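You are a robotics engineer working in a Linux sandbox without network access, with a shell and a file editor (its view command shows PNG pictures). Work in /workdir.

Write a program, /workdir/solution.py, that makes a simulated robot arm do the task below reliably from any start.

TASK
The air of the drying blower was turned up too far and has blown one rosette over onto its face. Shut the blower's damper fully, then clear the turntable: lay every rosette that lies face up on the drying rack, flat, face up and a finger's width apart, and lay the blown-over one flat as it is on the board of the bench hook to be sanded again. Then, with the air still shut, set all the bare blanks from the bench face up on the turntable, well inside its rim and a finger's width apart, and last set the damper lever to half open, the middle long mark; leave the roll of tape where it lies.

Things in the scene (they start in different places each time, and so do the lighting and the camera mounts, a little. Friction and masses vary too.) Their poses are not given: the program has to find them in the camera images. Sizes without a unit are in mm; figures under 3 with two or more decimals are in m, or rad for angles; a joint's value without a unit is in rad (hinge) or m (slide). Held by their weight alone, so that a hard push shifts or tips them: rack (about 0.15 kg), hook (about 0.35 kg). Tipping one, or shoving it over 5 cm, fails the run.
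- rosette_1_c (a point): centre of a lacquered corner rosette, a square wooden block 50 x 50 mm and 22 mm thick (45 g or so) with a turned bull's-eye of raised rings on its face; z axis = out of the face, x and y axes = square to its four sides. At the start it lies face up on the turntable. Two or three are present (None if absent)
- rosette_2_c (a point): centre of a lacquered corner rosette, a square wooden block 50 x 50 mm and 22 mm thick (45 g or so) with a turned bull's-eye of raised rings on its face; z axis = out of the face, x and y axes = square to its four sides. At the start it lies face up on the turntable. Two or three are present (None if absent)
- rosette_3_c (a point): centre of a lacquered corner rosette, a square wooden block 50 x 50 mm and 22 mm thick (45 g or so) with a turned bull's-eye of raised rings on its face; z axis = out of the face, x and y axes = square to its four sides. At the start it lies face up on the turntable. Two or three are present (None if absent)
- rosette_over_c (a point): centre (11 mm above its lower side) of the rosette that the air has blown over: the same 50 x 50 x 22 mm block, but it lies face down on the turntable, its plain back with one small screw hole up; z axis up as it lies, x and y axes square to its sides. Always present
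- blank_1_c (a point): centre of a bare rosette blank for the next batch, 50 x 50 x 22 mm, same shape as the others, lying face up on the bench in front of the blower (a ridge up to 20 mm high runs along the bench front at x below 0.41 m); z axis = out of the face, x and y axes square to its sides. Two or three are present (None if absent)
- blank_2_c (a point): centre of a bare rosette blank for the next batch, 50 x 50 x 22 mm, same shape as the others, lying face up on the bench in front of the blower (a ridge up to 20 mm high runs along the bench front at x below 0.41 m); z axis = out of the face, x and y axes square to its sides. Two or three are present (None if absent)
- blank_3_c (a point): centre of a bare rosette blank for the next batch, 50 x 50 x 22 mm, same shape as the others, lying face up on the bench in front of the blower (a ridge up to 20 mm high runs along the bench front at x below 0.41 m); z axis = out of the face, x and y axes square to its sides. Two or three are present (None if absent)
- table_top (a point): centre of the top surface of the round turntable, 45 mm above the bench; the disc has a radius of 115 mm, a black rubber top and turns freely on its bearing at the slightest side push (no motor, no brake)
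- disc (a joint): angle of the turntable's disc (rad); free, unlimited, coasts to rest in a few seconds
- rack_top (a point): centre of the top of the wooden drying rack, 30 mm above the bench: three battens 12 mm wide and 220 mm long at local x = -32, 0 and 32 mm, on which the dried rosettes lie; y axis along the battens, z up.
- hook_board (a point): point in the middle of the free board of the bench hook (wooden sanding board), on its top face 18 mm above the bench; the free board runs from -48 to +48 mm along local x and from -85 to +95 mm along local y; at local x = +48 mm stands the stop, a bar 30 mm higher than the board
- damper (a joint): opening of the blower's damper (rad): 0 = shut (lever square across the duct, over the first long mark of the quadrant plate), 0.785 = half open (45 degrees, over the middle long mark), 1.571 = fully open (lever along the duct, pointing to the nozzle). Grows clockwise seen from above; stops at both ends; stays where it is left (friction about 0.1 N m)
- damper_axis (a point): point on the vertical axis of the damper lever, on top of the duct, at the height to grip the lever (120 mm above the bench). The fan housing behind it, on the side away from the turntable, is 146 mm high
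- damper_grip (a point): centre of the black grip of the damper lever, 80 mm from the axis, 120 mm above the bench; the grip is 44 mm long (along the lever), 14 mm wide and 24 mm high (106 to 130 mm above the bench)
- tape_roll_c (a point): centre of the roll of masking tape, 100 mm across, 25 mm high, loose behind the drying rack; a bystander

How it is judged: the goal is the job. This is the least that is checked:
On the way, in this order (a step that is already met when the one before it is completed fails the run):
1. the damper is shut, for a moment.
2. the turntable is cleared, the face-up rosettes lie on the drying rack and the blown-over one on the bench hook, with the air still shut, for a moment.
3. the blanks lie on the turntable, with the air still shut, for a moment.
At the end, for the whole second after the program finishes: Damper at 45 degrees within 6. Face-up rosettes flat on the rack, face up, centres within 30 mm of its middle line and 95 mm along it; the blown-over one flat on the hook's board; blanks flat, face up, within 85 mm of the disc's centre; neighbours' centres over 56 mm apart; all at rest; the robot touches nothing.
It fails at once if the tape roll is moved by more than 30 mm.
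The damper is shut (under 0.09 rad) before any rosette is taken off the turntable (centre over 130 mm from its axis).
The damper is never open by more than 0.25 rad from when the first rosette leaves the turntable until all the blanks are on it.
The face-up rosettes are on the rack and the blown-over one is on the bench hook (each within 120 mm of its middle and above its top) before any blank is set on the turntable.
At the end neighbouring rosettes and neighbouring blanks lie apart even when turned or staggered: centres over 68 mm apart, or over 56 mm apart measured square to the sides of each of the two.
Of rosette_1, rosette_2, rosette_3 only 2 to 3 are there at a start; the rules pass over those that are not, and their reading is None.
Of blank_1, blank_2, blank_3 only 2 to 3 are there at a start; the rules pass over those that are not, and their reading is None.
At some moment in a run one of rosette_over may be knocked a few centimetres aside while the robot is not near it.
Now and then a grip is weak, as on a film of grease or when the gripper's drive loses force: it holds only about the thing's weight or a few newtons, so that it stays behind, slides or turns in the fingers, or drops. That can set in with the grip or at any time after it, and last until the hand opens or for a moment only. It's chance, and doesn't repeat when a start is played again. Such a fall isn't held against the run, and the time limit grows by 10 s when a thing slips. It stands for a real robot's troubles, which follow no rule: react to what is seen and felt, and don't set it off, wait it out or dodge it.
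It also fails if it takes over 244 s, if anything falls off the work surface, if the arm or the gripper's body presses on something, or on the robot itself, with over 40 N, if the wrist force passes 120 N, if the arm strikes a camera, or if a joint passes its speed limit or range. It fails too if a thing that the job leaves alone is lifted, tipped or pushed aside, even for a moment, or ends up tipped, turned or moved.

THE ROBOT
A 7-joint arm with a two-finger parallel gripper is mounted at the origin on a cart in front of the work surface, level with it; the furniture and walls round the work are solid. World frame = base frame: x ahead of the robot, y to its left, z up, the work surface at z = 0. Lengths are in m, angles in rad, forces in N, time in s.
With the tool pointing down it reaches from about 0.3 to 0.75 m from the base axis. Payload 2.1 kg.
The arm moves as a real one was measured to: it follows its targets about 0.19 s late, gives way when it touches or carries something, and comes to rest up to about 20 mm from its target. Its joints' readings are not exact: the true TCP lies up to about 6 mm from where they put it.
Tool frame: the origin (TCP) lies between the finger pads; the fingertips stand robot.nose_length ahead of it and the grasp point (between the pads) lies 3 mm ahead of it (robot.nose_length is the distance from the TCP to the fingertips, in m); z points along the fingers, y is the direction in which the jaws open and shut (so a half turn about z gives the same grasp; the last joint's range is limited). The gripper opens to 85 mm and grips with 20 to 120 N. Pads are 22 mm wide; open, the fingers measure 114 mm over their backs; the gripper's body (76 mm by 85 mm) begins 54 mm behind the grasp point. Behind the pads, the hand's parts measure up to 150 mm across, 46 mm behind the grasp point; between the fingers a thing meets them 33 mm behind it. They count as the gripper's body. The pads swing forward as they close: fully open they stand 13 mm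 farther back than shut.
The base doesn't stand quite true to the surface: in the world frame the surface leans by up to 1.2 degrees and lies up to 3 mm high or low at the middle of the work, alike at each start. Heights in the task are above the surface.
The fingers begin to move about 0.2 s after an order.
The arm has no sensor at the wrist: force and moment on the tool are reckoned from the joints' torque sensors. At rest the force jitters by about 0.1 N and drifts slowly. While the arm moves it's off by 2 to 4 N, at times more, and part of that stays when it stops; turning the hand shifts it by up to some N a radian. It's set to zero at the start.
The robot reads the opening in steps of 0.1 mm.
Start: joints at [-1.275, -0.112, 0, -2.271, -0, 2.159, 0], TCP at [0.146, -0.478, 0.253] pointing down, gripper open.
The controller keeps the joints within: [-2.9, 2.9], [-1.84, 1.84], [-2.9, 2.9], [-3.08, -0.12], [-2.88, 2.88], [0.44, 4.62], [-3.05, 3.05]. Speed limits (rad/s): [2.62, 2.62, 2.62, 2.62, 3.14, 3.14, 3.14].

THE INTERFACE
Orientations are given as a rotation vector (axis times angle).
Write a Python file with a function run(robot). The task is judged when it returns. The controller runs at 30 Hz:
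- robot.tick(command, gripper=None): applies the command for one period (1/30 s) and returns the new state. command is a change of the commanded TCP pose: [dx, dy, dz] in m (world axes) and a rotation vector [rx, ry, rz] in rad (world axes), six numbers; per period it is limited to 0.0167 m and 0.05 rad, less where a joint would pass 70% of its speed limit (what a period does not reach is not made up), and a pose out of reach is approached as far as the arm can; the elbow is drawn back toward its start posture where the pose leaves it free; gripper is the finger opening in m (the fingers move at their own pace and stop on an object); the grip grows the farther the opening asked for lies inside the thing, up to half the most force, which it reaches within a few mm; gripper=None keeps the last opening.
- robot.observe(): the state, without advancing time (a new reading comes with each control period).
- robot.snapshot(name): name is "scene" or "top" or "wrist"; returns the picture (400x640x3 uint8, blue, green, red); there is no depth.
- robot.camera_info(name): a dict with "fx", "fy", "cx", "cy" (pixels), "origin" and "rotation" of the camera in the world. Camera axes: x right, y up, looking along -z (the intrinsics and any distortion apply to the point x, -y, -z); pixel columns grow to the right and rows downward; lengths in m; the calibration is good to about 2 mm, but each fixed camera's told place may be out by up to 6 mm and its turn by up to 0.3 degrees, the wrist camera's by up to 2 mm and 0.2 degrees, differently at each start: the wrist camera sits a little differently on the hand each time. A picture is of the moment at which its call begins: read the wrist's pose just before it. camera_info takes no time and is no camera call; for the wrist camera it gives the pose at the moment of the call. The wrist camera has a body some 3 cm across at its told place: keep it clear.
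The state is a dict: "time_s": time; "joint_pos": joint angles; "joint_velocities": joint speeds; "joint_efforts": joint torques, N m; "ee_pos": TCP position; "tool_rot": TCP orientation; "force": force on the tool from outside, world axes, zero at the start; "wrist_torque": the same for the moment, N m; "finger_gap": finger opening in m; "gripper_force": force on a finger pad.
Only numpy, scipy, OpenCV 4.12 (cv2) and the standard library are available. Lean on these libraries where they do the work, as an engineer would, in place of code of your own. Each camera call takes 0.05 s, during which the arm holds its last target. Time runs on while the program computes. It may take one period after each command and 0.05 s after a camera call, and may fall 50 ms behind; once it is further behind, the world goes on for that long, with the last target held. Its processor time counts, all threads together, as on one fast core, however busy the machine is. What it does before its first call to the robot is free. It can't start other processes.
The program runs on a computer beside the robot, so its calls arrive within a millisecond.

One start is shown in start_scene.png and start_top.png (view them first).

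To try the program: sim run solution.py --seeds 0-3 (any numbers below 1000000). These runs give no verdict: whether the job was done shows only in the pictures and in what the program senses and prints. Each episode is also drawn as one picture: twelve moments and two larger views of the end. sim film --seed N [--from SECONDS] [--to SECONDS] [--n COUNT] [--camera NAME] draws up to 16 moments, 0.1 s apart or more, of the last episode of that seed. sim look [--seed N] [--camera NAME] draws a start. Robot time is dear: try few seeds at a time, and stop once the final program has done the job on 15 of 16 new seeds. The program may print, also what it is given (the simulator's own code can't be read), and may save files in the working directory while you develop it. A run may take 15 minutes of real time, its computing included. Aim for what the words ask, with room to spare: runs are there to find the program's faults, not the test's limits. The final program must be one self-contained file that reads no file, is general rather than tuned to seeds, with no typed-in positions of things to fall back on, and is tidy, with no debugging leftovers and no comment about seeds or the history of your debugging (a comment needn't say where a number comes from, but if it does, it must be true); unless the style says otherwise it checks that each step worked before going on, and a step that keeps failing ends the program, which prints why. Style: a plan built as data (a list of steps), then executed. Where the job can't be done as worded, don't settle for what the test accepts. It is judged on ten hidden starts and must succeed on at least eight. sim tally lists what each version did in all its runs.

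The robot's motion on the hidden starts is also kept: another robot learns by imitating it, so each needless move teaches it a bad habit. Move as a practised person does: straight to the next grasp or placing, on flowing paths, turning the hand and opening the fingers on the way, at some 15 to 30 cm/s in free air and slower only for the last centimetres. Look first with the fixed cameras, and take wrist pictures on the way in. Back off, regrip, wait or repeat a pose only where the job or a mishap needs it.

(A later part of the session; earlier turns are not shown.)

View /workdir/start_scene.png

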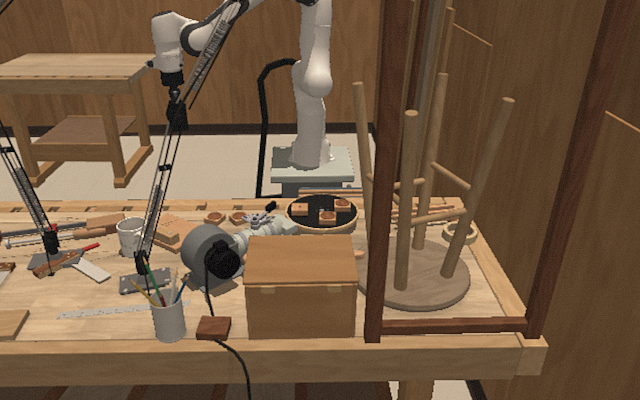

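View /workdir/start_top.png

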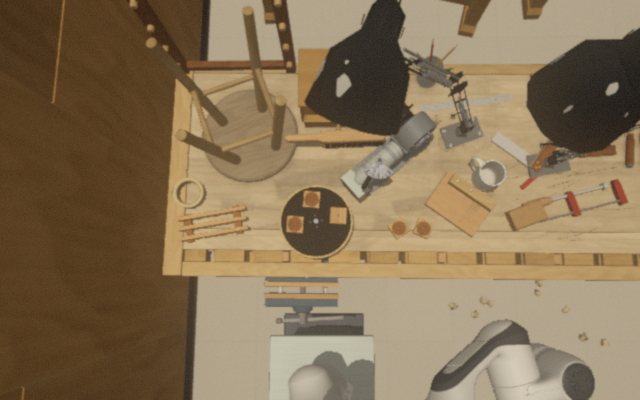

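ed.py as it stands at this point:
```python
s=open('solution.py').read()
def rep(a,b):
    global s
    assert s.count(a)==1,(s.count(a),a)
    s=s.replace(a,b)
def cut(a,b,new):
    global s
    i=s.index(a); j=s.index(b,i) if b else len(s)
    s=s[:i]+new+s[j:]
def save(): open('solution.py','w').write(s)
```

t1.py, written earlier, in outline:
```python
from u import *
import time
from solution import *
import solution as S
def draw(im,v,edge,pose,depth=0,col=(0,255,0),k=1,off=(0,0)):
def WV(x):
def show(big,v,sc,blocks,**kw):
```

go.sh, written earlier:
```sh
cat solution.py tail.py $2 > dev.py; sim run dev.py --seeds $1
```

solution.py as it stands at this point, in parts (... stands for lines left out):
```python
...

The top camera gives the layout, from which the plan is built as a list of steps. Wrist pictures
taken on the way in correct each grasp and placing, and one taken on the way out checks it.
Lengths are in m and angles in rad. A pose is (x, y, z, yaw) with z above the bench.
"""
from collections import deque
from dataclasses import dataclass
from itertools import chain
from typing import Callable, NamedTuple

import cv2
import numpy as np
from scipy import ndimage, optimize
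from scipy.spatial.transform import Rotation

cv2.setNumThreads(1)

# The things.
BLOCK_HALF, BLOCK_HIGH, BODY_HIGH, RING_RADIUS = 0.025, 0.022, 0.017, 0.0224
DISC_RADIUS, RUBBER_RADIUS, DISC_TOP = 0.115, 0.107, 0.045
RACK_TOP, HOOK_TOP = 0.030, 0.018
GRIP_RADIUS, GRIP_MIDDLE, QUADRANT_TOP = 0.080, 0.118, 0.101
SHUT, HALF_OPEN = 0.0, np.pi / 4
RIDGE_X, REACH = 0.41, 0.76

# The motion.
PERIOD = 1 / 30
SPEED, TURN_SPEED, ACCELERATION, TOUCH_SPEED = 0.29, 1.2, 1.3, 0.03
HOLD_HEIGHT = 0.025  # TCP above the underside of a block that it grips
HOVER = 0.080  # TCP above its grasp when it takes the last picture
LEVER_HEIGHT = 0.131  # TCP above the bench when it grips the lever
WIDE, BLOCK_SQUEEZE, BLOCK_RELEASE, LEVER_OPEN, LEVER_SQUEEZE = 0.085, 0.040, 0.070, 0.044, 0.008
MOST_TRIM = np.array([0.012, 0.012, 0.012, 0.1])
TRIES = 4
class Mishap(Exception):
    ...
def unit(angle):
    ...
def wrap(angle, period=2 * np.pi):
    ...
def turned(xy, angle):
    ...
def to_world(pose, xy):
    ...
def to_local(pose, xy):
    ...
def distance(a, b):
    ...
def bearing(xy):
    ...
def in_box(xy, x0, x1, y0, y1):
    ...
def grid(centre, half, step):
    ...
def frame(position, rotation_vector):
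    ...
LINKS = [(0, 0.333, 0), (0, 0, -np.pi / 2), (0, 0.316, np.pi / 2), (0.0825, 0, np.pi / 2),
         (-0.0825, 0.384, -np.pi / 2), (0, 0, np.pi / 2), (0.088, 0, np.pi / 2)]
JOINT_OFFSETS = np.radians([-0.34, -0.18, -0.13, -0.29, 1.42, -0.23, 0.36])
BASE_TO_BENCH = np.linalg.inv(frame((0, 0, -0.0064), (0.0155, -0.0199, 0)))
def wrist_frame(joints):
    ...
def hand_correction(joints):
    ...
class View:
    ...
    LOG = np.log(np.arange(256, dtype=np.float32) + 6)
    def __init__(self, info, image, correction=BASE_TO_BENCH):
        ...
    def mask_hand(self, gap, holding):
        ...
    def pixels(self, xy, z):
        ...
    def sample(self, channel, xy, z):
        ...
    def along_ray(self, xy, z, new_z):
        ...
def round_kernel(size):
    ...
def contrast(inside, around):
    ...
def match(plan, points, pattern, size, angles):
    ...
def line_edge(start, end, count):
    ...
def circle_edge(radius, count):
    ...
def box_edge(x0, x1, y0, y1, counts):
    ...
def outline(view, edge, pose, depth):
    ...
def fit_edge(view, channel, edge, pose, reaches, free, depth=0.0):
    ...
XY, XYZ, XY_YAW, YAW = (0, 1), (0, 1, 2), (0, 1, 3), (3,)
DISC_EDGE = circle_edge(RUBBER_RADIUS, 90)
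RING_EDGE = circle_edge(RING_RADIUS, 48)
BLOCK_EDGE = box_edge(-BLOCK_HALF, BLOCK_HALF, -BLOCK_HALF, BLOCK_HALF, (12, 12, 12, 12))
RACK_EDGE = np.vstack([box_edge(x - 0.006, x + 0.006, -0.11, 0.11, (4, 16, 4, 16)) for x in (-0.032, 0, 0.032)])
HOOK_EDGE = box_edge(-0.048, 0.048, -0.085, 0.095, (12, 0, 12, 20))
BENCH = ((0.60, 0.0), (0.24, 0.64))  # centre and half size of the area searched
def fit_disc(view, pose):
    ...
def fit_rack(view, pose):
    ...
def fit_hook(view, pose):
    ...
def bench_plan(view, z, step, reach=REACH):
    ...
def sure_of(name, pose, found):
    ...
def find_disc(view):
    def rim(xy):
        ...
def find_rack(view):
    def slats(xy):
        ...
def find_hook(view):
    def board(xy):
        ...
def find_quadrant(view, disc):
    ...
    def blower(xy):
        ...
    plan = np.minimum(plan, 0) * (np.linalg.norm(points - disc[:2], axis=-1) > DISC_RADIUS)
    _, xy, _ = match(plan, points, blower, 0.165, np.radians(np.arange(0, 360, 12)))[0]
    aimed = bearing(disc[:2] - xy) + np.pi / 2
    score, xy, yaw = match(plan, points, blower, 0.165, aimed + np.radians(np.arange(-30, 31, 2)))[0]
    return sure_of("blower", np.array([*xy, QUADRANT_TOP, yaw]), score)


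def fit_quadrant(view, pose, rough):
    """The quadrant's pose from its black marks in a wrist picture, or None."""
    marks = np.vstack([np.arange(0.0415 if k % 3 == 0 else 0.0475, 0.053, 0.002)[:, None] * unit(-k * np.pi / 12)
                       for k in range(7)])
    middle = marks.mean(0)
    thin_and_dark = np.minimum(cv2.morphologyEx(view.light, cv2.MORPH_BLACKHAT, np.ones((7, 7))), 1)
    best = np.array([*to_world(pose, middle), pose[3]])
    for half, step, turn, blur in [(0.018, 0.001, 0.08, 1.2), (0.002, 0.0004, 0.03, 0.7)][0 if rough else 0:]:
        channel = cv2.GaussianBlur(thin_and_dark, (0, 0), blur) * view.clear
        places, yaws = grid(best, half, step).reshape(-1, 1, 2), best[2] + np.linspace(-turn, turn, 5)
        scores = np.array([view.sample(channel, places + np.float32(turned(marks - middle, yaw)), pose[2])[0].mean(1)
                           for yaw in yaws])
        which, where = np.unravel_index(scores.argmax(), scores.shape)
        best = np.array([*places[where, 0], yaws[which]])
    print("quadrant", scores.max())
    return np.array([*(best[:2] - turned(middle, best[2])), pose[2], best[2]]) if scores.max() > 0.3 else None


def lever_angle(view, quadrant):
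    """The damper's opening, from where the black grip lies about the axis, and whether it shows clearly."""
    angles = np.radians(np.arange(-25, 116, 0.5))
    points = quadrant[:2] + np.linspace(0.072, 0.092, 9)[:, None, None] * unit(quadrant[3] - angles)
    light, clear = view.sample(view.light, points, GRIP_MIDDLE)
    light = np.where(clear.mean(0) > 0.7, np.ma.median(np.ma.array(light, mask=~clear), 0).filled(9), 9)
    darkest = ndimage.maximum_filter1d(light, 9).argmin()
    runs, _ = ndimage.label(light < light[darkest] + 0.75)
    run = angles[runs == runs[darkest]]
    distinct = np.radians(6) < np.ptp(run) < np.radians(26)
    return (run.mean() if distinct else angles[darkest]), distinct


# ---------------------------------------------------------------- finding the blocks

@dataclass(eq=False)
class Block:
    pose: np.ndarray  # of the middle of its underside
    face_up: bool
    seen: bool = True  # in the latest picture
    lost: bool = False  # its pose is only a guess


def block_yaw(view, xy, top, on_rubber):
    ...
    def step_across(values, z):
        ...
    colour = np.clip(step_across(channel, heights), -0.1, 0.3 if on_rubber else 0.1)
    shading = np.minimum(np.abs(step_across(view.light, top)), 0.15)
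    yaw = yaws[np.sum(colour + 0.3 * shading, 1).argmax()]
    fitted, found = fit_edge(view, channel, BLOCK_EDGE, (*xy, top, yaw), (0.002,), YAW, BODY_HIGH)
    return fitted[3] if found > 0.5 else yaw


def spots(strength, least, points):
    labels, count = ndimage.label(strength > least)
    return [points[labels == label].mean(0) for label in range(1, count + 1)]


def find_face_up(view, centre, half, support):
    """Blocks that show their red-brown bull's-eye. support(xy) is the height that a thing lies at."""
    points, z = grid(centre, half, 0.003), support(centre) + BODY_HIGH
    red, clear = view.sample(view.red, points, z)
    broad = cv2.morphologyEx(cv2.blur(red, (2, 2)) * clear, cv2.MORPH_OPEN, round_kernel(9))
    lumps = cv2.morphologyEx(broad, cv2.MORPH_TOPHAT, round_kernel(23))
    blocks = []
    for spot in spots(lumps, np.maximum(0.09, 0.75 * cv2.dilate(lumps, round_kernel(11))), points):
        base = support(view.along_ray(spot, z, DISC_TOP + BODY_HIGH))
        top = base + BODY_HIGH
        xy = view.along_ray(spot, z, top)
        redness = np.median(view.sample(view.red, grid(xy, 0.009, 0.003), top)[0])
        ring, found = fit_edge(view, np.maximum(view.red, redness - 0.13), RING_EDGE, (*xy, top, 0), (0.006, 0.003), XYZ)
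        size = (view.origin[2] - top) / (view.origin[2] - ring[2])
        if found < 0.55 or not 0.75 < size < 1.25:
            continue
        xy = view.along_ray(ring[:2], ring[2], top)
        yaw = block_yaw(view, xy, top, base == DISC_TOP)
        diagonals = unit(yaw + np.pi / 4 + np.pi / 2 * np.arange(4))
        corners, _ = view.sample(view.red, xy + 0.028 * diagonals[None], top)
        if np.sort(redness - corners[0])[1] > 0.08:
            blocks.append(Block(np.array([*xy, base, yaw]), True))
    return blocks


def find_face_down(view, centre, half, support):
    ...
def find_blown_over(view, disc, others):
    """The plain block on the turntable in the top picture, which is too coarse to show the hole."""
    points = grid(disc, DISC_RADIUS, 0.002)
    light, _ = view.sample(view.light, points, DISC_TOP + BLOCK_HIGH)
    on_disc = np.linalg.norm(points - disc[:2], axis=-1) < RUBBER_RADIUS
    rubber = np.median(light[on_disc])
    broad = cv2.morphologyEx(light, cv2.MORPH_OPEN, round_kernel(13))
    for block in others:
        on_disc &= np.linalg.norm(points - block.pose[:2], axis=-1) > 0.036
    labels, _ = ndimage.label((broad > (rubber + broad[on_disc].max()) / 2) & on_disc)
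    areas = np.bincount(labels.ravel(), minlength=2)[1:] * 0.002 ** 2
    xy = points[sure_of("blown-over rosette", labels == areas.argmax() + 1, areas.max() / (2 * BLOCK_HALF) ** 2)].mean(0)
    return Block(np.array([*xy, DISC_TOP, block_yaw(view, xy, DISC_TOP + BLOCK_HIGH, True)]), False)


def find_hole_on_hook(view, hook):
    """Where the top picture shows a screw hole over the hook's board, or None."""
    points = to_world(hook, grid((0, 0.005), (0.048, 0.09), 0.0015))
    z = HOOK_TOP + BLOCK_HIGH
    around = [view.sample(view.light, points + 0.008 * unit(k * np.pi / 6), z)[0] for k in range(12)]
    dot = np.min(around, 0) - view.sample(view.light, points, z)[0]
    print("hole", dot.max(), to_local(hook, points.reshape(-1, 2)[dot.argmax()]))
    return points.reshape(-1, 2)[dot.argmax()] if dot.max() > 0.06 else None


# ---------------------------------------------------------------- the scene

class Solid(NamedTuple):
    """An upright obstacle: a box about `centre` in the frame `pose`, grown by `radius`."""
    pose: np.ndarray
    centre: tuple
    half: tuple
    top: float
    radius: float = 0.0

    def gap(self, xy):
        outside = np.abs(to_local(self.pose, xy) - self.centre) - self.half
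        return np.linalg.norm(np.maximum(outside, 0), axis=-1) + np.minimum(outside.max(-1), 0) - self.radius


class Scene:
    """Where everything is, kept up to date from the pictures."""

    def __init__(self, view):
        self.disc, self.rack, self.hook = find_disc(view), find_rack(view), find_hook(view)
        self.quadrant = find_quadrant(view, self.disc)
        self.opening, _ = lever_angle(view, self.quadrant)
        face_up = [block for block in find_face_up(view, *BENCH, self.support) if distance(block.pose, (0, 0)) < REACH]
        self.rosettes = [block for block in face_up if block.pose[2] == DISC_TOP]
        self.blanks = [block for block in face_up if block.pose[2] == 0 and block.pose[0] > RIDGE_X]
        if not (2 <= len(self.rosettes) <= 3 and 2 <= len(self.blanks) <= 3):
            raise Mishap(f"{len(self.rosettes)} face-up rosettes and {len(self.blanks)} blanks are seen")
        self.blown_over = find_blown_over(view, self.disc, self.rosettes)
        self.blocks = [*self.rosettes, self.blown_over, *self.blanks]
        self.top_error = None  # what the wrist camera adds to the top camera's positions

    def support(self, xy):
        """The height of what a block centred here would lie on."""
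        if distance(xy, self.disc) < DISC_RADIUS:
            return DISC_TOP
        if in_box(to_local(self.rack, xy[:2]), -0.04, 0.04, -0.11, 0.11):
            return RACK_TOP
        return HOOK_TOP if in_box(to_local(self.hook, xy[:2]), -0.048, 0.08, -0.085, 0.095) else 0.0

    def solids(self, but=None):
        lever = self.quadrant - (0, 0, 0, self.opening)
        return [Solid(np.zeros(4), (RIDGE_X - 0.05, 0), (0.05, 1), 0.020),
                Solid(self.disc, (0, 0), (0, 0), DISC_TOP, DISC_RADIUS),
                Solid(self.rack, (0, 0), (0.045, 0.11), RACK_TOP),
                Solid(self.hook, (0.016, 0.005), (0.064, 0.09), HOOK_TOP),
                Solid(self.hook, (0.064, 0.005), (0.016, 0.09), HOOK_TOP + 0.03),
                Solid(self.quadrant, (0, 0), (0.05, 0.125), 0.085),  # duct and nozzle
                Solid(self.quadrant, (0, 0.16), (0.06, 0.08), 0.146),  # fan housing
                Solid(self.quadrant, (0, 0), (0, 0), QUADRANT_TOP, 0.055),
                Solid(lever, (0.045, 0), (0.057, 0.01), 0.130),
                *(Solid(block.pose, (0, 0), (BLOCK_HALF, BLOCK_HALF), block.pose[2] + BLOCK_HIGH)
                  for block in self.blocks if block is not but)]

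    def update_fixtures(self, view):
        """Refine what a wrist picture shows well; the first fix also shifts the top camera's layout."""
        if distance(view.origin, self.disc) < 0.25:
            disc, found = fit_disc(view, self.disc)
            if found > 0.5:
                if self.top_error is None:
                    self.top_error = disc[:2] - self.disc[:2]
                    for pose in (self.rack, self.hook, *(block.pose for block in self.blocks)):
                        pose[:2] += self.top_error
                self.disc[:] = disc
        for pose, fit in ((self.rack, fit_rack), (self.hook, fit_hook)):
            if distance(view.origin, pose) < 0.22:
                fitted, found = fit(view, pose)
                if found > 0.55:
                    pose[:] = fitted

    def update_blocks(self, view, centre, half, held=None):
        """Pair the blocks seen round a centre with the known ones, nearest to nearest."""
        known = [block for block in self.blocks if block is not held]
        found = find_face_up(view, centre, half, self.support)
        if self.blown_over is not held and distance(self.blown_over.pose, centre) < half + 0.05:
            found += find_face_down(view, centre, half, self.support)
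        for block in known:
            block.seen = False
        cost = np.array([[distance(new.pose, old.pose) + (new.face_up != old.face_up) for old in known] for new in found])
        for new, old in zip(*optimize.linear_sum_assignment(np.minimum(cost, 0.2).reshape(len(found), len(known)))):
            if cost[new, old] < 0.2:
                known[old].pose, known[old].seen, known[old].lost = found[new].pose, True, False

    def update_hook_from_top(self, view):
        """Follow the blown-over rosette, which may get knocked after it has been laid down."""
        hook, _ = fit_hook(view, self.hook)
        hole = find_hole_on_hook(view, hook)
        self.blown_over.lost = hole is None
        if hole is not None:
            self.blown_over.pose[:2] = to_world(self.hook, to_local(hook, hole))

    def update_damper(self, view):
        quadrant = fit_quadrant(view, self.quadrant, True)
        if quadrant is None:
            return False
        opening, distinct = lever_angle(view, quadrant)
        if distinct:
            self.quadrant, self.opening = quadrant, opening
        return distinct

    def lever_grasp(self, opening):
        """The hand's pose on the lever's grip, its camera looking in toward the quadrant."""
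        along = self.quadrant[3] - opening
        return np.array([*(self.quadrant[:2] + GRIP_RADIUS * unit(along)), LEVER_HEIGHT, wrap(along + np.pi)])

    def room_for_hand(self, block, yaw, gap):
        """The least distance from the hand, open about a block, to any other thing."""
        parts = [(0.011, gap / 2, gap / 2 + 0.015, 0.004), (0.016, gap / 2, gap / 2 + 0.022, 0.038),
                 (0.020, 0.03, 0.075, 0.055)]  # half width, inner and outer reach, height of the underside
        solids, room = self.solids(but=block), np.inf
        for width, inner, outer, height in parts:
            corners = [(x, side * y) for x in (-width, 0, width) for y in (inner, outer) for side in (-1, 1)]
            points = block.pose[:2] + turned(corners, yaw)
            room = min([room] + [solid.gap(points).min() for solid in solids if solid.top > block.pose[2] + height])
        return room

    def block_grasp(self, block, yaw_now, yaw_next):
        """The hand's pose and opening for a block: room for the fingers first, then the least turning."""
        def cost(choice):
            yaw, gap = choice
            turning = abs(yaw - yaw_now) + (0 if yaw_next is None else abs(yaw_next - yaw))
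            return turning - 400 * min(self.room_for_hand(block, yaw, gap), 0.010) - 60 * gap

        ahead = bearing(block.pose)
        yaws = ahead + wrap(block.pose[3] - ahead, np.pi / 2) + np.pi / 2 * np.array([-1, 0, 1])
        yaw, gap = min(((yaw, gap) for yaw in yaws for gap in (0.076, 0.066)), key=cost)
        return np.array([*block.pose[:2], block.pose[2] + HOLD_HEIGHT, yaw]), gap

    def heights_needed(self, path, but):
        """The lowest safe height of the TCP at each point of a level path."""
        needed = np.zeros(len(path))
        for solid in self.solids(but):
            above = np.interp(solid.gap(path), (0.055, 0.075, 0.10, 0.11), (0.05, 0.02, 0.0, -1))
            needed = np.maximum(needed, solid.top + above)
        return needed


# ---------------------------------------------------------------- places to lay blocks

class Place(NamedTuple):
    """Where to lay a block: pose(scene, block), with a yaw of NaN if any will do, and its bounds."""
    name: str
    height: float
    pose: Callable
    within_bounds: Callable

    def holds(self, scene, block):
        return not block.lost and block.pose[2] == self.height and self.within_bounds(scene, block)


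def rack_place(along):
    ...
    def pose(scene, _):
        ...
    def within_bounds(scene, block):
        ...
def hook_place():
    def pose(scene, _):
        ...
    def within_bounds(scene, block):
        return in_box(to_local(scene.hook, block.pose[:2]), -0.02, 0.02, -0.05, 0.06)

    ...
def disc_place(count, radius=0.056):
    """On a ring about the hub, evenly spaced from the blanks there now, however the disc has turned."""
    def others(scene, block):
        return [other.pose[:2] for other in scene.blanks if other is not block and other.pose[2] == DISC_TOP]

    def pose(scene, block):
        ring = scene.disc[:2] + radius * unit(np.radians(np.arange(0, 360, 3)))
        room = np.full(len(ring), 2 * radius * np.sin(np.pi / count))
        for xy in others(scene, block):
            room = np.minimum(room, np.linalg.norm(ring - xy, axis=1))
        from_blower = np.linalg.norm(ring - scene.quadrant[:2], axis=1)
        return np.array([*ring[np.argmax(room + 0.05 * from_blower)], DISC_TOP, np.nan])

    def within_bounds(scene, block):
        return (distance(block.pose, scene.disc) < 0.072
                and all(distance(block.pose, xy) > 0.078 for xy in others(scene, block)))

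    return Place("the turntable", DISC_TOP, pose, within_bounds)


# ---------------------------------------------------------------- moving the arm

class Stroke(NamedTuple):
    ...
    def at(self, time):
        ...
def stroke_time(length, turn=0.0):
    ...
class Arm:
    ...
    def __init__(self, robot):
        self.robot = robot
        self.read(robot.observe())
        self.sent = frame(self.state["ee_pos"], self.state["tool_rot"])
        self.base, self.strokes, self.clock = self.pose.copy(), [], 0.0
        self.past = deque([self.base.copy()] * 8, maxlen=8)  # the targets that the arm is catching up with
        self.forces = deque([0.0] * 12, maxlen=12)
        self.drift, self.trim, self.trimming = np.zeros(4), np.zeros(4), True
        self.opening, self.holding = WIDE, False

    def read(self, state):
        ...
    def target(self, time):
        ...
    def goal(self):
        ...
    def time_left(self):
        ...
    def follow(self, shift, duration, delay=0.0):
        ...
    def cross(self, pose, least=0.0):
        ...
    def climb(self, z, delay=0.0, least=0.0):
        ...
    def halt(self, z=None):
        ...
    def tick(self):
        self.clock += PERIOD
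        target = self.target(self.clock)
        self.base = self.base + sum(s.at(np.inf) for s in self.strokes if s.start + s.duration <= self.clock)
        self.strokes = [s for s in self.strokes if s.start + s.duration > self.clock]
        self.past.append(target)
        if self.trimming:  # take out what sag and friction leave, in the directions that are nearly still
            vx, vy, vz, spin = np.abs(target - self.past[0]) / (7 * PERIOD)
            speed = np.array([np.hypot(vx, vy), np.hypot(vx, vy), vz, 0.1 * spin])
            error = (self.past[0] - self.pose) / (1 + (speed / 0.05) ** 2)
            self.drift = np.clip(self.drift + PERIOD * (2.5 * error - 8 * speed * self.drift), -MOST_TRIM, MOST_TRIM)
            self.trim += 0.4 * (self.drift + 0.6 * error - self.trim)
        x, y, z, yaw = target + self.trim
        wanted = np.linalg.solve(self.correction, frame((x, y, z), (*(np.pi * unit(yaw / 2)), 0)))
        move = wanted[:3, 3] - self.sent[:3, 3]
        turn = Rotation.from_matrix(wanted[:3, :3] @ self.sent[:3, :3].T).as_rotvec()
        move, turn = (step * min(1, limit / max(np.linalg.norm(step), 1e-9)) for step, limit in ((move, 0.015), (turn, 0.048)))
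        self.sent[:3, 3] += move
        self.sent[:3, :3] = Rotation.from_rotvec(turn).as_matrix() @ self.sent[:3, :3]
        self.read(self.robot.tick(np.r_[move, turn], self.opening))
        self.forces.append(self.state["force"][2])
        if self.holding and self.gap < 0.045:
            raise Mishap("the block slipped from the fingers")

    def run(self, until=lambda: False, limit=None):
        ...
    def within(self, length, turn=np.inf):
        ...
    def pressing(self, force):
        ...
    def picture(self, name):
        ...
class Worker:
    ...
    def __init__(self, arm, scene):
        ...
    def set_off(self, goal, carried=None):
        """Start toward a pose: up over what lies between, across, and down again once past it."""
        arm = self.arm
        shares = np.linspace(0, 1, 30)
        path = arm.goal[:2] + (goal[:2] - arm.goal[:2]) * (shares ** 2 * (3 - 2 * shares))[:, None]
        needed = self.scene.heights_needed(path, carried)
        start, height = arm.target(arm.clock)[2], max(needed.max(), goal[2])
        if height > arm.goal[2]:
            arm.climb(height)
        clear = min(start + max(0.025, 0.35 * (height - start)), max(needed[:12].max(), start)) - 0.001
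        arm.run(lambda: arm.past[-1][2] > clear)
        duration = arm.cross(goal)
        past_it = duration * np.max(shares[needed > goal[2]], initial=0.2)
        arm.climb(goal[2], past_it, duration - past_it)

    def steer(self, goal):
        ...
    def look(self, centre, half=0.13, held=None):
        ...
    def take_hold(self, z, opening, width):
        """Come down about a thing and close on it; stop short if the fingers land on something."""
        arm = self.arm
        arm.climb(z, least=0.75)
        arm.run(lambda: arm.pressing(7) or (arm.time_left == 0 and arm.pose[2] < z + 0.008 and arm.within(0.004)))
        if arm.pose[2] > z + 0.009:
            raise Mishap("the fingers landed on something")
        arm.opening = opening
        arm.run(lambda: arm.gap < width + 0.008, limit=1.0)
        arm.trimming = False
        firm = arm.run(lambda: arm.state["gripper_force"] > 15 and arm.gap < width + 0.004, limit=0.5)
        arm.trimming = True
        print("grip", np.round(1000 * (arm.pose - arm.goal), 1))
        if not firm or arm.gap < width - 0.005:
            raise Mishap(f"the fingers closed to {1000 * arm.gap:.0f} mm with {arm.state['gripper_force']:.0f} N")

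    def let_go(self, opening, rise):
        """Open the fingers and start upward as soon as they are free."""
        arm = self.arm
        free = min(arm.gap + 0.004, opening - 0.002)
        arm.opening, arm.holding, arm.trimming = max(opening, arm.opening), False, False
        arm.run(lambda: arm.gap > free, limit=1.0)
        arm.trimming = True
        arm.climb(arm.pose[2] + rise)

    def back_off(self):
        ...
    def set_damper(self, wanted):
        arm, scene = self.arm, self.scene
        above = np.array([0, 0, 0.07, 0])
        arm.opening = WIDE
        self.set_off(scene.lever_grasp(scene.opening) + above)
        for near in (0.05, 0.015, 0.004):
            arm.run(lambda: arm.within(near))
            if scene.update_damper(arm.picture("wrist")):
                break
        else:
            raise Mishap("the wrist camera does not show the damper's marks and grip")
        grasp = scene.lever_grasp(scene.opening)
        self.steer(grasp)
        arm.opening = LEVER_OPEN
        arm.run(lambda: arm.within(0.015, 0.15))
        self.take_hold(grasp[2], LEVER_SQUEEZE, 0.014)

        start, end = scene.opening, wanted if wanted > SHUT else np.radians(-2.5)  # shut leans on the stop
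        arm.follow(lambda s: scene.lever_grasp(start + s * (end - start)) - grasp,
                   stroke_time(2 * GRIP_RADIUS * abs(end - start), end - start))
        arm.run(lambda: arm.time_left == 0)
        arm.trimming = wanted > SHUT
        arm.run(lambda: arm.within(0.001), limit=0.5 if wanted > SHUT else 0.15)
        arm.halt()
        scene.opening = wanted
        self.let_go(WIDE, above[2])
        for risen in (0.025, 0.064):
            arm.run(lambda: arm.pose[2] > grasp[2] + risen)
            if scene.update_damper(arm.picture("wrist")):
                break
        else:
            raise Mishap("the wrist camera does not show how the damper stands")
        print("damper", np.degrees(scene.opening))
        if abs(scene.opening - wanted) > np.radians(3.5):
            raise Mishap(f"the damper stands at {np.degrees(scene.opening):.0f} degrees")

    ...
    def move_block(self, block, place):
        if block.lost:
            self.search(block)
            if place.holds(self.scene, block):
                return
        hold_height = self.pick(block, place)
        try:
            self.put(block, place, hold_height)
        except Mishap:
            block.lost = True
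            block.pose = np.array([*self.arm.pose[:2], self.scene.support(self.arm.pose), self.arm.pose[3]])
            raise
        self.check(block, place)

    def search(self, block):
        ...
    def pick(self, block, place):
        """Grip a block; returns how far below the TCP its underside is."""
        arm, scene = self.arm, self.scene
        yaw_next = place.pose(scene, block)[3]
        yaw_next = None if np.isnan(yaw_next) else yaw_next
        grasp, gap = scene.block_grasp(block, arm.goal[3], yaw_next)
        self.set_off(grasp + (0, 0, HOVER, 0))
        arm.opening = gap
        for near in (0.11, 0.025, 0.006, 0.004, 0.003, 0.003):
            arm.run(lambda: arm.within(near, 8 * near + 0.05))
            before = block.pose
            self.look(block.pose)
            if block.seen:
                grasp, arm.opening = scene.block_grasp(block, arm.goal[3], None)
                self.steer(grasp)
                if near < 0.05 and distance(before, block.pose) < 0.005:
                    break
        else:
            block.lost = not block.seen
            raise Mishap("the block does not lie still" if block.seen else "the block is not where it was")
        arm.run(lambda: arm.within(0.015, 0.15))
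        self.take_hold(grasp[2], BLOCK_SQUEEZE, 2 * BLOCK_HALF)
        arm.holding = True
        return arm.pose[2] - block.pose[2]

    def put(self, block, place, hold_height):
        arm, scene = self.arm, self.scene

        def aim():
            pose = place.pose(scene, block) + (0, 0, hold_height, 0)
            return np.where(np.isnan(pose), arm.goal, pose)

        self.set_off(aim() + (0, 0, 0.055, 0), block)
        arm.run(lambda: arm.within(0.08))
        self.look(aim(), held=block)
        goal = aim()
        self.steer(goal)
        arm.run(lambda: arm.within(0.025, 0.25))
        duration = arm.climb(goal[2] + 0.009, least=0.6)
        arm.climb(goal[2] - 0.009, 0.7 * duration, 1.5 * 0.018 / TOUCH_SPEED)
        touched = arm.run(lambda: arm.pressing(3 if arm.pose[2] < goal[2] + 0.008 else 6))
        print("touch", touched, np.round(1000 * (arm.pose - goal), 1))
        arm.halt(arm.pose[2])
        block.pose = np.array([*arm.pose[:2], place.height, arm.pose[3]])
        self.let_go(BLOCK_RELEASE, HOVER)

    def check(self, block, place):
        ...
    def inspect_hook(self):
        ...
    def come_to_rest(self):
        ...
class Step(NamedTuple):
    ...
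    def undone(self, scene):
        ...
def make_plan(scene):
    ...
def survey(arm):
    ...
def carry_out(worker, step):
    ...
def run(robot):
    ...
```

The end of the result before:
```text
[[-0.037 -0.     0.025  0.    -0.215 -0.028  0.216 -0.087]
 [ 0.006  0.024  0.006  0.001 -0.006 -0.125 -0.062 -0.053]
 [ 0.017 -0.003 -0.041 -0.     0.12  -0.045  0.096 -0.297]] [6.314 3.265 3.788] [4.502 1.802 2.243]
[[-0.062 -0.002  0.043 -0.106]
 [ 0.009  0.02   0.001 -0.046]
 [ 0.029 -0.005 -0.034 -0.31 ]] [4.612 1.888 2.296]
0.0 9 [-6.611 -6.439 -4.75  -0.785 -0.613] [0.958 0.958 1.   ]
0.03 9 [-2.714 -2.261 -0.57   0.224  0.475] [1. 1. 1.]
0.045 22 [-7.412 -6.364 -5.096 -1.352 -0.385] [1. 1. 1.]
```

```bash
cd /workdir; python3 - <<'E'
from ed import *
import ed
# lever reading
cut('def lever_angle','# ------','''def find_grip(view, quadrant):
    """The damper's rough opening: where about the axis the picture is darker than to either side."""
    angles = np.radians(np.arange(-25, 116))
    points = quadrant[:2] + np.linspace(0.070, 0.094, 9)[:, None, None] * unit(quadrant[3] - angles)
    light, clear = view.sample(view.light, points, GRIP_MIDDLE)
    light = ndimage.uniform_filter1d(light.mean(0), 5)
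    beside = np.minimum(light[:-26], light[26:])
    darkness = (beside - 2 * light[13:-13] + light.min()) * (clear.mean(0)[13:-13] > 0.7)
    return angles[13 + np.where(clear.mean(0)[13:-13] > 0.7, darkness, -np.inf).argmax()]


def fit_grip(view, quadrant):
    """The damper's opening from the outline of its black grip in a wrist picture, or None."""
    lever = (*quadrant[:2], GRIP_TOP - 0.003, quadrant[3] - find_grip(view, quadrant))
    lever, found = fit_edge(view, -view.light, GRIP_EDGE, lever, (0.005, 0.003), (2, 3), 0.018)
    print("grip edge", found, lever[2], np.degrees(quadrant[3] - lever[3]))
    return quadrant[3] - lever[3] if found > 0.5 else None


''')
rep("    darkness = (beside - 2 * light[13:-13] + light.min()) * (clear.mean(0)[13:-13] > 0.7)\n","    darkness = beside - 2 * light[13:-13]\n")
rep("GRIP_RADIUS, GRIP_MIDDLE, QUADRANT_TOP = 0.080, 0.118, 0.101","GRIP_RADIUS, GRIP_MIDDLE, GRIP_TOP, QUADRANT_TOP = 0.080, 0.118, 0.130, 0.101")
rep("BENCH = (","GRIP_EDGE = box_edge(0.062, 0.098, -0.007, 0.007, (14, 0, 14, 0))\nBENCH = (")
rep("self.opening, _ = lever_angle(view, self.quadrant)","self.opening = find_grip(view, self.quadrant)")
cut("        quadrant = fit_quadrant(view, self.quadrant, True)","    def lever_grasp",'''        """Whether a wrist picture shows the quadrant and the grip well enough to read the damper."""
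        quadrant = fit_quadrant(view, self.quadrant)
        opening = None if quadrant is None else fit_grip(view, quadrant)
        if opening is not None:
            self.quadrant, self.opening = quadrant, opening
        return opening is not None

''')
rep("def fit_quadrant(view, pose, rough):","def fit_quadrant(view, pose):")
rep("[0 if rough else 0:]","")
rep("(2, 3), 0.018)","YAW, 0.018)")
rep("(0.057, 0.01), 0.130)","(0.057, 0.01), GRIP_TOP)")
# blown-over in the top picture
cut('    on_disc = np.linalg.norm(points - disc[:2], axis=-1) < RUBBER_RADIUS','    areas =','''    on_disc = np.linalg.norm(points - disc[:2], axis=-1) < RUBBER_RADIUS - 0.005
    for block in others:
        on_disc &= np.linalg.norm(points - block.pose[:2], axis=-1) > 0.030
    rubber = np.median(light[on_disc])
    broad = cv2.morphologyEx(np.where(on_disc, light, rubber), cv2.MORPH_OPEN, round_kernel(11))
    labels, _ = ndimage.label(broad > max((rubber + broad.max()) / 2, rubber + 0.3))
''')
rep("grid((0, 0.005), (0.048, 0.09), 0.0015)","grid((-0.005, 0.005), (0.036, 0.078), 0.0015)")
rep("if dot.max() > 0.06 else","if dot.max() > 0.05 else")
rep('''        self.blown_over.lost = hole is None
        if hole is not None:
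            self.blown_over.pose[:2] = to_world(self.hook, to_local(hook, hole))
''','''        if hole is not None:
            self.blown_over.pose[:2] = to_world(self.hook, to_local(hook, hole))
        self.blown_over.lost = hole is None
''')
rep("-0.02, 0.02, -0.05, 0.06)","-0.021, 0.025, -0.055, 0.065)")
# leaning and stacked blocks
rep('''    seen: bool = True''','''    seen: bool = True''')
rep('''def spots(strength''','''def leaning_block(view, xy, top, redness, support):
    """A face-up block that leans on something, from the ellipse of its bull's-eye, or None."""
    points = grid(xy, 0.04, 0.001)
    red, clear = view.sample(view.red, points, top)
    labels, _ = ndimage.label(cv2.morphologyEx(np.uint8(red > redness - 0.07), cv2.MORPH_OPEN, round_kernel(7)))
    eye = ndimage.binary_fill_holes(labels == labels[40, 40])
    if not labels[40, 40] or not clear[eye].all():
        return None
    rays = np.c_[points[eye], np.full(eye.sum(), top)] - view.origin
    rays /= np.linalg.norm(rays, axis=1)[:, None]
    variances, axes = np.linalg.eigh(np.cov(rays.T))
    minor, major = 2 * np.sqrt(variances[1:])
    sight = rays.mean(0) / np.linalg.norm(rays.mean(0))
    centre = view.origin + sight * RING_RADIUS / major
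    squat = minor / major
    if abs(centre[2] - 0.035) > 0.035 or not 0.2 < squat < 0.98:
        return None
    # Two tilts give the same ellipse; a leaning block faces away from what props it up.
    normals = [side * np.sqrt(1 - squat ** 2) * axes[:, 1] - squat * sight for side in (-1, 1)]
    normal = max(normals, key=lambda n: support(centre[:2] - 0.04 * unit(bearing(n))) + 0.01 * n[2])
    base = support(centre[:2] + 0.025 * unit(bearing(normal)))
    return Block(np.array([*(centre[:2] - 0.006 * normal[:2]), base, bearing(normal)]), True, leaning=True)


def spots(strength''')
rep('''    lost: bool = False''','''    leaning: bool = False  # then its yaw points down its slope
    lost: bool = False''')
rep('''def find_face_up(view, centre, half, support):
    """Blocks that show their red-brown bull's-eye. support(xy) is the height that a thing lies at."""''','''def find_face_up(view, centre, half, support, dropped=False):
    """Blocks that show their red-brown bull's-eye. support(xy) is the height that a thing lies at.

    If one has been dropped, it is also looked for leaning on something or lying on another.
    """''')
rep("MORPH_OPEN, round_kernel(9))\n    lumps","MORPH_OPEN, round_kernel(5 if dropped else 9))\n    lumps")
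rep('''        if found < 0.55 or not 0.75 < size < 1.25:
            continue
''','''        if found < 0.55 or not 0.75 < size < 1.25:
            if dropped and redness > np.percentile(red[clear], 50) + 0.15:
                blocks.append(leaning_block(view, xy, top, redness, support))
            continue
        if dropped and ring[2] > top + 0.013:
            base, top = base + BLOCK_HIGH, top + BLOCK_HIGH
''')
rep('''            blocks.append(Block(np.array([*xy, base, yaw]), True))
    return blocks''','''            blocks.append(Block(np.array([*xy, base, yaw]), True))
    return [block for block in blocks if block is not None]''')
rep("found = find_face_up(view, centre, half, self.support)","found = find_face_up(view, centre, half, self.support, any(block.dropped for block in known))")
rep('''    lost: bool = False  # its pose is only a guess
''','''    lost: bool = False  # its pose is only a guess
    dropped: bool = False  # it was lost, and has not been picked up since
''')
cut("        cost = np.array([[distance(new.pose","    def update_hook_from_top",'''        cost = np.array([[distance(new.pose, old.pose) + (new.face_up != old.face_up) + (new.leaning and not old.dropped)
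                          for old in known] for new in found]).reshape(len(found), len(known))
        for row, column in zip(*optimize.linear_sum_assignment(np.minimum(cost, 0.2))):
            if cost[row, column] < 0.2:
                old, new = known[column], found[row]
                old.pose, old.leaning, old.seen, old.lost = new.pose, new.leaning, True, False

''')
rep("return not block.lost and block.pose[2]","return not (block.lost or block.leaning) and block.pose[2]")
rep('''        if block.lost:
            self.search(block)
''','''        if block.lost:
            block.dropped = True
            self.search(block)
''')
rep("        arm.holding = True\n","        arm.holding, block.dropped, block.leaning = True, False, False\n")
cut("            turning = abs(yaw - yaw_now)","    def heights_needed",'''            turning = abs(yaw - yaw_now) + 0.7 * abs(yaw_next - yaw)
            return turning - 250 * min(self.room_for_hand(block, yaw, gap), 0.008) - 60 * gap

        ahead = bearing(block.pose)
        if block.leaning:  # only its two upright sides can be gripped
            yaws = [ahead + wrap(block.pose[3] - ahead, np.pi)]
        else:
            yaws = ahead + wrap(block.pose[3] - ahead, np.pi / 2) + np.pi / 2 * np.array([-1, 0, 1])
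        yaw, gap = min(product(yaws, (0.076, 0.066)), key=cost)
        return np.array([*block.pose[:2], block.pose[2] + HOLD_HEIGHT, yaw]), gap

''')
rep("import chain","import chain, product")
rep('''        yaw_next = None if np.isnan(yaw_next) else yaw_next
''','')
rep("scene.block_grasp(block, arm.goal[3], None)","scene.block_grasp(block, arm.goal[3], arm.goal[3])")
rep('''DISC_TOP, np.nan])''','''DISC_TOP, 0.0])''')
rep('''"""Where to lay a block: pose(scene, block), with a yaw of NaN if any will do, and its bounds."""''','''"""Where to lay a block: pose(scene, block), how far its yaw may differ from that, and its bounds."""''')
rep("    within_bounds: Callable\n","    within_bounds: Callable\n    yaw_play: float = 0.0\n")
rep("DISC_TOP, pose, within_bounds)","DISC_TOP, pose, within_bounds, yaw_play=0.7)")
rep("            return np.where(np.isnan(pose), arm.goal, pose)","            pose[3] += np.clip(arm.goal[3] - pose[3], -place.yaw_play, place.yaw_play)\n            return pose")
rep('''        past_it = duration * np.max(shares[needed > goal[2]], initial=0.2)
        arm.climb(goal[2], past_it, duration - past_it)
''','''        arrival = max(goal[2], needed[-1] + 0.003)
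        past_it = duration * np.max(shares[needed > arrival], initial=0.2)
        arm.climb(arrival, past_it, duration - past_it)
''')
rep("arm.climb(goal[2] + 0.009, least=0.6)","arm.climb(goal[2] + 0.009, least=max(0.6, arm.time_left + 0.35))")
rep("        arm.climb(z, least=0.75)\n","        arm.climb(z, least=max(0.75, arm.time_left + 0.35))\n")
# trim
rep('''        if self.trimming:  # take out what sag and friction leave, in the directions that are nearly still
            vx, vy, vz, spin = np.abs(target - self.past[0]) / (7 * PERIOD)
            speed = np.array([np.hypot(vx, vy), np.hypot(vx, vy), vz, 0.1 * spin])
            error = (self.past[0] - self.pose) / (1 + (speed / 0.05) ** 2)
            self.drift = np.clip(self.drift + PERIOD * (2.5 * error - 8 * speed * self.drift), -MOST_TRIM, MOST_TRIM)
            self.trim += 0.4 * (self.drift + 0.6 * error - self.trim)
        x, y, z, yaw = target + self.trim
''','''        # Take out what sag and friction leave, in the directions that are free and nearly still.
        vx, vy, vz, spin = np.abs(target - self.past[0]) / (7 * PERIOD)
        speed = np.array([np.hypot(vx, vy), np.hypot(vx, vy), vz, 0.1 * spin])
        error = (self.past[0] - self.pose) / (1 + (speed / 0.05) ** 2)
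        self.drift += self.free * PERIOD * (2.5 * error - 8 * speed * self.drift)
        self.drift = np.clip(self.drift, -MOST_TRIM, MOST_TRIM)
        self.trim += self.free * 0.4 * (self.drift + 0.6 * error - self.trim)
        # The joints lag unequally, which draws the hand toward the base as it sinks.
        sinking = (self.past[-2][2] - target[2]) / PERIOD
        x, y, z, yaw = target + self.trim + (*(0.045 * sinking * unit(bearing(target))), 0, 0)
''')
rep("self.drift, self.trim, self.trimming = np.zeros(4), np.zeros(4), True","self.drift, self.trim, self.free = np.zeros(4), np.zeros(4), FREE")
rep("TRIES = 4\n","FREE, LEVEL, HELD = np.ones(4), np.array([1, 1, 0, 0]), np.zeros(4)  # in which directions to trim\nTRIES = 5\n")
rep("arm.trimming = False\n        firm","arm.free = HELD\n        firm")
ed.s=ed.s.replace("arm.trimming = True","arm.free = FREE")
rep("arm.trimming = wanted > SHUT","arm.free = LEVEL if wanted > SHUT else HELD")
rep("arm.opening, arm.holding, arm.trimming = max(opening, arm.opening), False, False","arm.opening, arm.holding, arm.free = max(opening, arm.opening), False, HELD")
rep("        start, end = scene.opening,","        arm.free = LEVEL\n        start, end = scene.opening,")
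rep("for near in (0.05, 0.015, 0.004):","for near in (0.03, 0.01, 0.003):")
rep("if scores.max() > 0.3 else","if scores.max() > 0.28 else")
save()
E
python3 t1.py | awk '{printf "%s %s %s|", $1,$11,$14}'; cat > t9.py <<'E'
from t1 import *
for f in sorted(glob.glob('d/run*')):
    log,sh=pickle.load(open(f,'rb')); sc=Scene(View(sh[0][2],sh[0][3])); print(f,np.degrees(sc.opening))
    for x in sh:
        if x[0]=='wrist' and not x[4] and distance(x[1]['ee_pos'],sc.quadrant)<.13 and x[1]['ee_pos'][2]>.14: sc.update_damper(WV(x))
        if x[0]=='wrist' and x[4]:
            v=View(x[2],x[3],hand_correction(x[1]['joint_pos'])); h=hand_correction(x[1]['joint_pos'])@frame(x[1]['ee_pos'],x[1]['tool_rot']); p0=(*h[:2,3],h[2,3]-.008,0)
            r=np.median(v.sample(v.red,grid(p0,.009,.003),p0[2])[0]); p,q=fit_edge(v,np.maximum(v.red,r-.13),RING_EDGE,p0,(.008,.004,.003),XYZ)
            if q>.7: print('   held',np.round(1000*(np.linalg.inv(h)@np.r_[p[:3],1])[:3],1))
E
python3 t9.py
```

```text
00 1.09 68|01 1.12 59|02 1.09 60|03 1.12 75|04 1.11 56|05 1.08 58|06 1.03 74|07 1.13 74|08 1.07 58|09 1.07 56|10 1.04 66|11 1.12 80|12 1.02 66|13 1.1 79|14 1.12 81|15 1.08 66|16 1.08 55|17 1.06 73|18 1.08 68|19 0.99 63|20 1.08 59|21 1.01 83|22 1.09 56|23 1.08 74|24 1.0 72|25 1.04 60|26 1.05 80|27 1.05 70|28 1.09 80|29 1.1 61|30 1.03 70|31 1.06 69|32 1.1 76|33 1.1 61|34 1.06 66|35 1.05 75|36 1.07 61|37 1.1 68|38 1.13 82|39 1.08 81|d/run_1799224335.31.pkl 66.0
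quadrant 0.7033199
grip edge 0.5 0.127 69.95009590460587
quadrant 0.5100175
grip edge 0.9642857142857143 0.127 -0.49690827163571244
   held [-0.1 -1.2  9. ]
   held [-1.4 -1.1  9. ]
   held [ 0.8 -1.2 10.8]
d/run_1799224354.56.pkl 64.0
quadrant 0.69787985
grip edge 0.9642857142857143 0.127 66.30222625414153
quadrant 0.63078314
grip edge 1.0 0.127 -0.4118559381522419
   held [-0.8  0.9 11.3]
   held [-1.7  0.7 13.9]
   held [-1.7  1.2 13.4]
   held [-1.1  0.9 12.1]
quadrant 0.6416397
grip edge 0.17857142857142858 0.127 1.5245282481356532
quadrant 0.70137036
grip edge 0.9642857142857143 0.127 44.99874014341702
d/run_1799224653.74.pkl 65.0
quadrant 0.3183847
grip edge 0.17857142857142858 0.127 67.13641168119588
quadrant 0.24095765
quadrant 0.54929805
grip edge 1.0 0.127 -0.04410084153075066
quadrant 0.59091085
grip edge 1.0 0.127 0.11148447266816844
quadrant 0.5924106
grip edge 1.0 0.127 -0.2734597823207007
quadrant 0.5949732
grip edge 1.0 0.127 0.28953156292722315
quadrant 0.5914761
grip edge 1.0 0.127 0.2687145440347052
quadrant 0.5943901
grip edge 1.0 0.127 0.3010350133303434
quadrant 0.24060093
quadrant 0.565432
grip edge 1.0 0.127 -0.053178455612593836
quadrant 0.58771545
grip edge 1.0 0.127 0.1659603462152031
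quadrant 0.59600806
grip edge 1.0 0.127 0.1292369395602785
quadrant 0.58380723
grip edge 1.0 0.127 -0.29967177263630046
d/run_1799224698.50.pkl 59.00000000000001
quadrant 0.52844894
grip edge 0.9642857142857143 0.127 62.259896129595994
quadrant 0.42888415
grip edge 1.0 0.127 -1.5625323288242323
   held [-0.5 -0.5  9.4]
   held [-1.4 -0.7  8.5]
   held [-1.5 -0.6  7.9]
   held [-2.  -0.2  9. ]
   held [ 1.  -0.3  7.8]
quadrant 0.5710194
grip edge 0.4642857142857143 0.127 0.859825049896229
quadrant 0.6574774
grip edge 0.9642857142857143 0.127 46.036102962397365
d/run_1799224720.45.pkl 66.0
quadrant 0.6718892
grip edge 0.5 0.127 70.11809155386989
quadrant 0.4690637
grip edge 0.9642857142857143 0.127 -1.3009241718676947
   held [ 0.  -1.2  8.2]
   held [-0.8 -1.1  7.3]
   held [ 1.1 -1.2  6.7]
   held [ 0.3 -0.9  7.3]
   held [-0.7 -1.   6.6]
quadrant 0.67140794
grip edge 0.32142857142857145 0.127 0.34277025915636933
quadrant 0.7199132
grip edge 0.9642857142857143 0.127 46.0435325585738
d/run_1799224761.82.pkl 57.00000000000001
quadrant 0.717993
grip edge 0.9285714285714286 0.127 57.32180014601615
quadrant 0.5063469
grip edge 1.0 0.127 -0.41130498092781126
   held [-1.1 -0.4  9.4]
   held [ 0.4 -0.5 12. ]
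   held [-2.  -0.5  9.2]
   held [ 1.1 -0.5 10.8]
   held [-1.3 -0.6  7.7]
   held [ 1.4 -0.5  8.7]
quadrant 0.5927034
grip edge 0.9642857142857143 0.127 1.164282807423005
quadrant 0.6534004
grip edge 1.0 0.127 45.03148646749744
```

```bash
cd /workdir; python3 - <<'E'
from ed import *
rep("GRIP_TOP - 0.003","GRIP_TOP"); rep("YAW, 0.018)","YAW, 0.024)")
save()
E
python3 t9.py | grep "grip edge" | awk '{printf "%.2f %.1f | ", $3,$5}'
cat > drop.py <<'E'

import random
_st=dict(t=0,n=0,at=None,skip=False,was=False)
def HOOK(a,g):
    s=_st
    if a.holding and not s['was']:
        s['t']=0; s['at']=None if s['skip'] else random.SystemRandom().randint(12,42); s['skip']=s['at'] is not None
    s['was']=a.holding
    if a.holding and s['at']:
        s['t']+=1
        if s['t']==s['at']: print('FORCED DROP',round(a.state['time_s'],1))
        if s['at']<=s['t']<s['at']+4: return 0.058
    return g
E
sh go.sh 15,1,3 drop.py | grep -v "quadrant\|grip \|touch"
```

```text
0.50 70.3 | 0.93 -0.5 | 0.75 66.2 | 0.93 -0.4 | 0.00 1.6 | 0.75 45.1 | 0.00 66.8 | 0.96 0.0 | 0.96 0.2 | 0.96 -0.2 | 0.96 0.4 | 0.96 0.4 | 0.96 0.4 | 0.93 0.0 | 0.93 0.2 | 0.93 0.2 | 0.96 -0.2 | 0.86 62.2 | 0.96 -1.6 | 0.00 1.0 | 0.93 46.1 | 0.50 70.5 | 0.89 -1.3 | 0.21 -0.6 | 0.89 46.2 | 0.86 57.2 | 0.93 -0.4 | 0.21 1.2 | 0.96 45.1 | seed 15: ran (25.37 s, 0.26 s of it while the program computed)
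  peaks (forces smoothed over 0.04 s; joint_speed as a share of its limit): {'wrist_N': 8.07, 'joint_speed': 0.41}
  printed:
    damper -0.16140822017077855
      7.3 s  done: shut the damper
    FORCED DROP 10.8
     11.3 s  lay rosette 1 on the rack: the block slipped from the fingers
     13.7 s  lay rosette 1 on the rack: the block is nowhere to be seen lying the right way up
     16.2 s  lay rosette 1 on the rack: the block is nowhere to be seen lying the right way up
     18.7 s  lay rosette 1 on the rack: the block is nowhere to be seen lying the right way up
     21.3 s  lay rosette 1 on the rack: the block is nowhere to be seen lying the right way up
    Stopped: could not lay rosette 1 on the rack in 5 tries.
    rack [[-90, -346], [-8, -133]] hook [-275, 397] disc [[-52, -271], [-44, -194]] damper -0.2
    hole 0.021805286 [ 0.019 -0.037]
    hole 0.024270535 [ 0.0205 -0.0385]
    d/run_1799225042.97.pkl
seed 1: ran (25.45 s, 0.27 s of it while the program computed)
  peaks (forces smoothed over 0.04 s; joint_speed as a share of its limit): {'wrist_N': 7.28, 'joint_speed': 0.41}
  printed:
    damper -0.21996137133712274
      7.0 s  done: shut the damper
    FORCED DROP 10.8
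     11.3 s  lay rosette 1 on the rack: the block slipped from the fingers
     13.7 s  lay rosette 1 on the rack: the block is nowhere to be seen lying the right way up
     16.2 s  lay rosette 1 on the rack: the block is nowhere to be seen lying the right way up
     18.8 s  lay rosette 1 on the rack: the block is nowhere to be seen lying the right way up
     21.3 s  lay rosette 1 on the rack: the block is nowhere to be seen lying the right way up
    Stopped: could not lay rosette 1 on the rack in 5 tries.
    rack [[-100, -344], [-19, -88], [-9, -331]] hook [-336, 392] disc [[-56, -206], [-53, -285]] damper -0.2
    hole 0.01899767 [-0.011  -0.0325]
    hole 0.01794386 [ 0.013 -0.04 ]
    d/run_1799225011.60.pkl
seed 3: ran (36.4 s, 0.32 s of it while the program computed)
  peaks (forces smoothed over 0.04 s; joint_speed as a share of its limit): {'wrist_N': 7.32, 'joint_speed': 0.42}
  printed:
    damper -0.1418271271532473
      7.1 s  done: shut the damper
    FORCED DROP 11.8
     12.2 s  lay rosette 1 on the rack: the block slipped from the fingers
     21.7 s  lay rosette 1 on the rack: the block does not lie right on the rack
    FORCED DROP 24.8
     26.2 s  lay rosette 1 on the rack: the block does not lie right on the rack
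     30.2 s  lay rosette 1 on the rack: the block is not where it was
     32.3 s  lay rosette 1 on the rack: the block is nowhere to be seen lying the right way up
    Stopped: could not lay rosette 1 on the rack in 5 tries.
    rack [[-161, -285], [-16, 86], [-33, -314]] hook [-224, 301] disc [[-26, -176], [-23, -331], [-17, -253]] damper -0.1
    hole 0.025622845 [ 0.019 -0.025]
    hole 0.023655891 [ 0.016  -0.0265]
    d/run_1799225038.45.pkl
seed 1 drawn, picture: /workdir/pics/film_13_1.png
seed 3 drawn, picture: /workdir/pics/film_13_3.png
seed 15 drawn, picture: /workdir/pics/film_13_15.png
3 run
```

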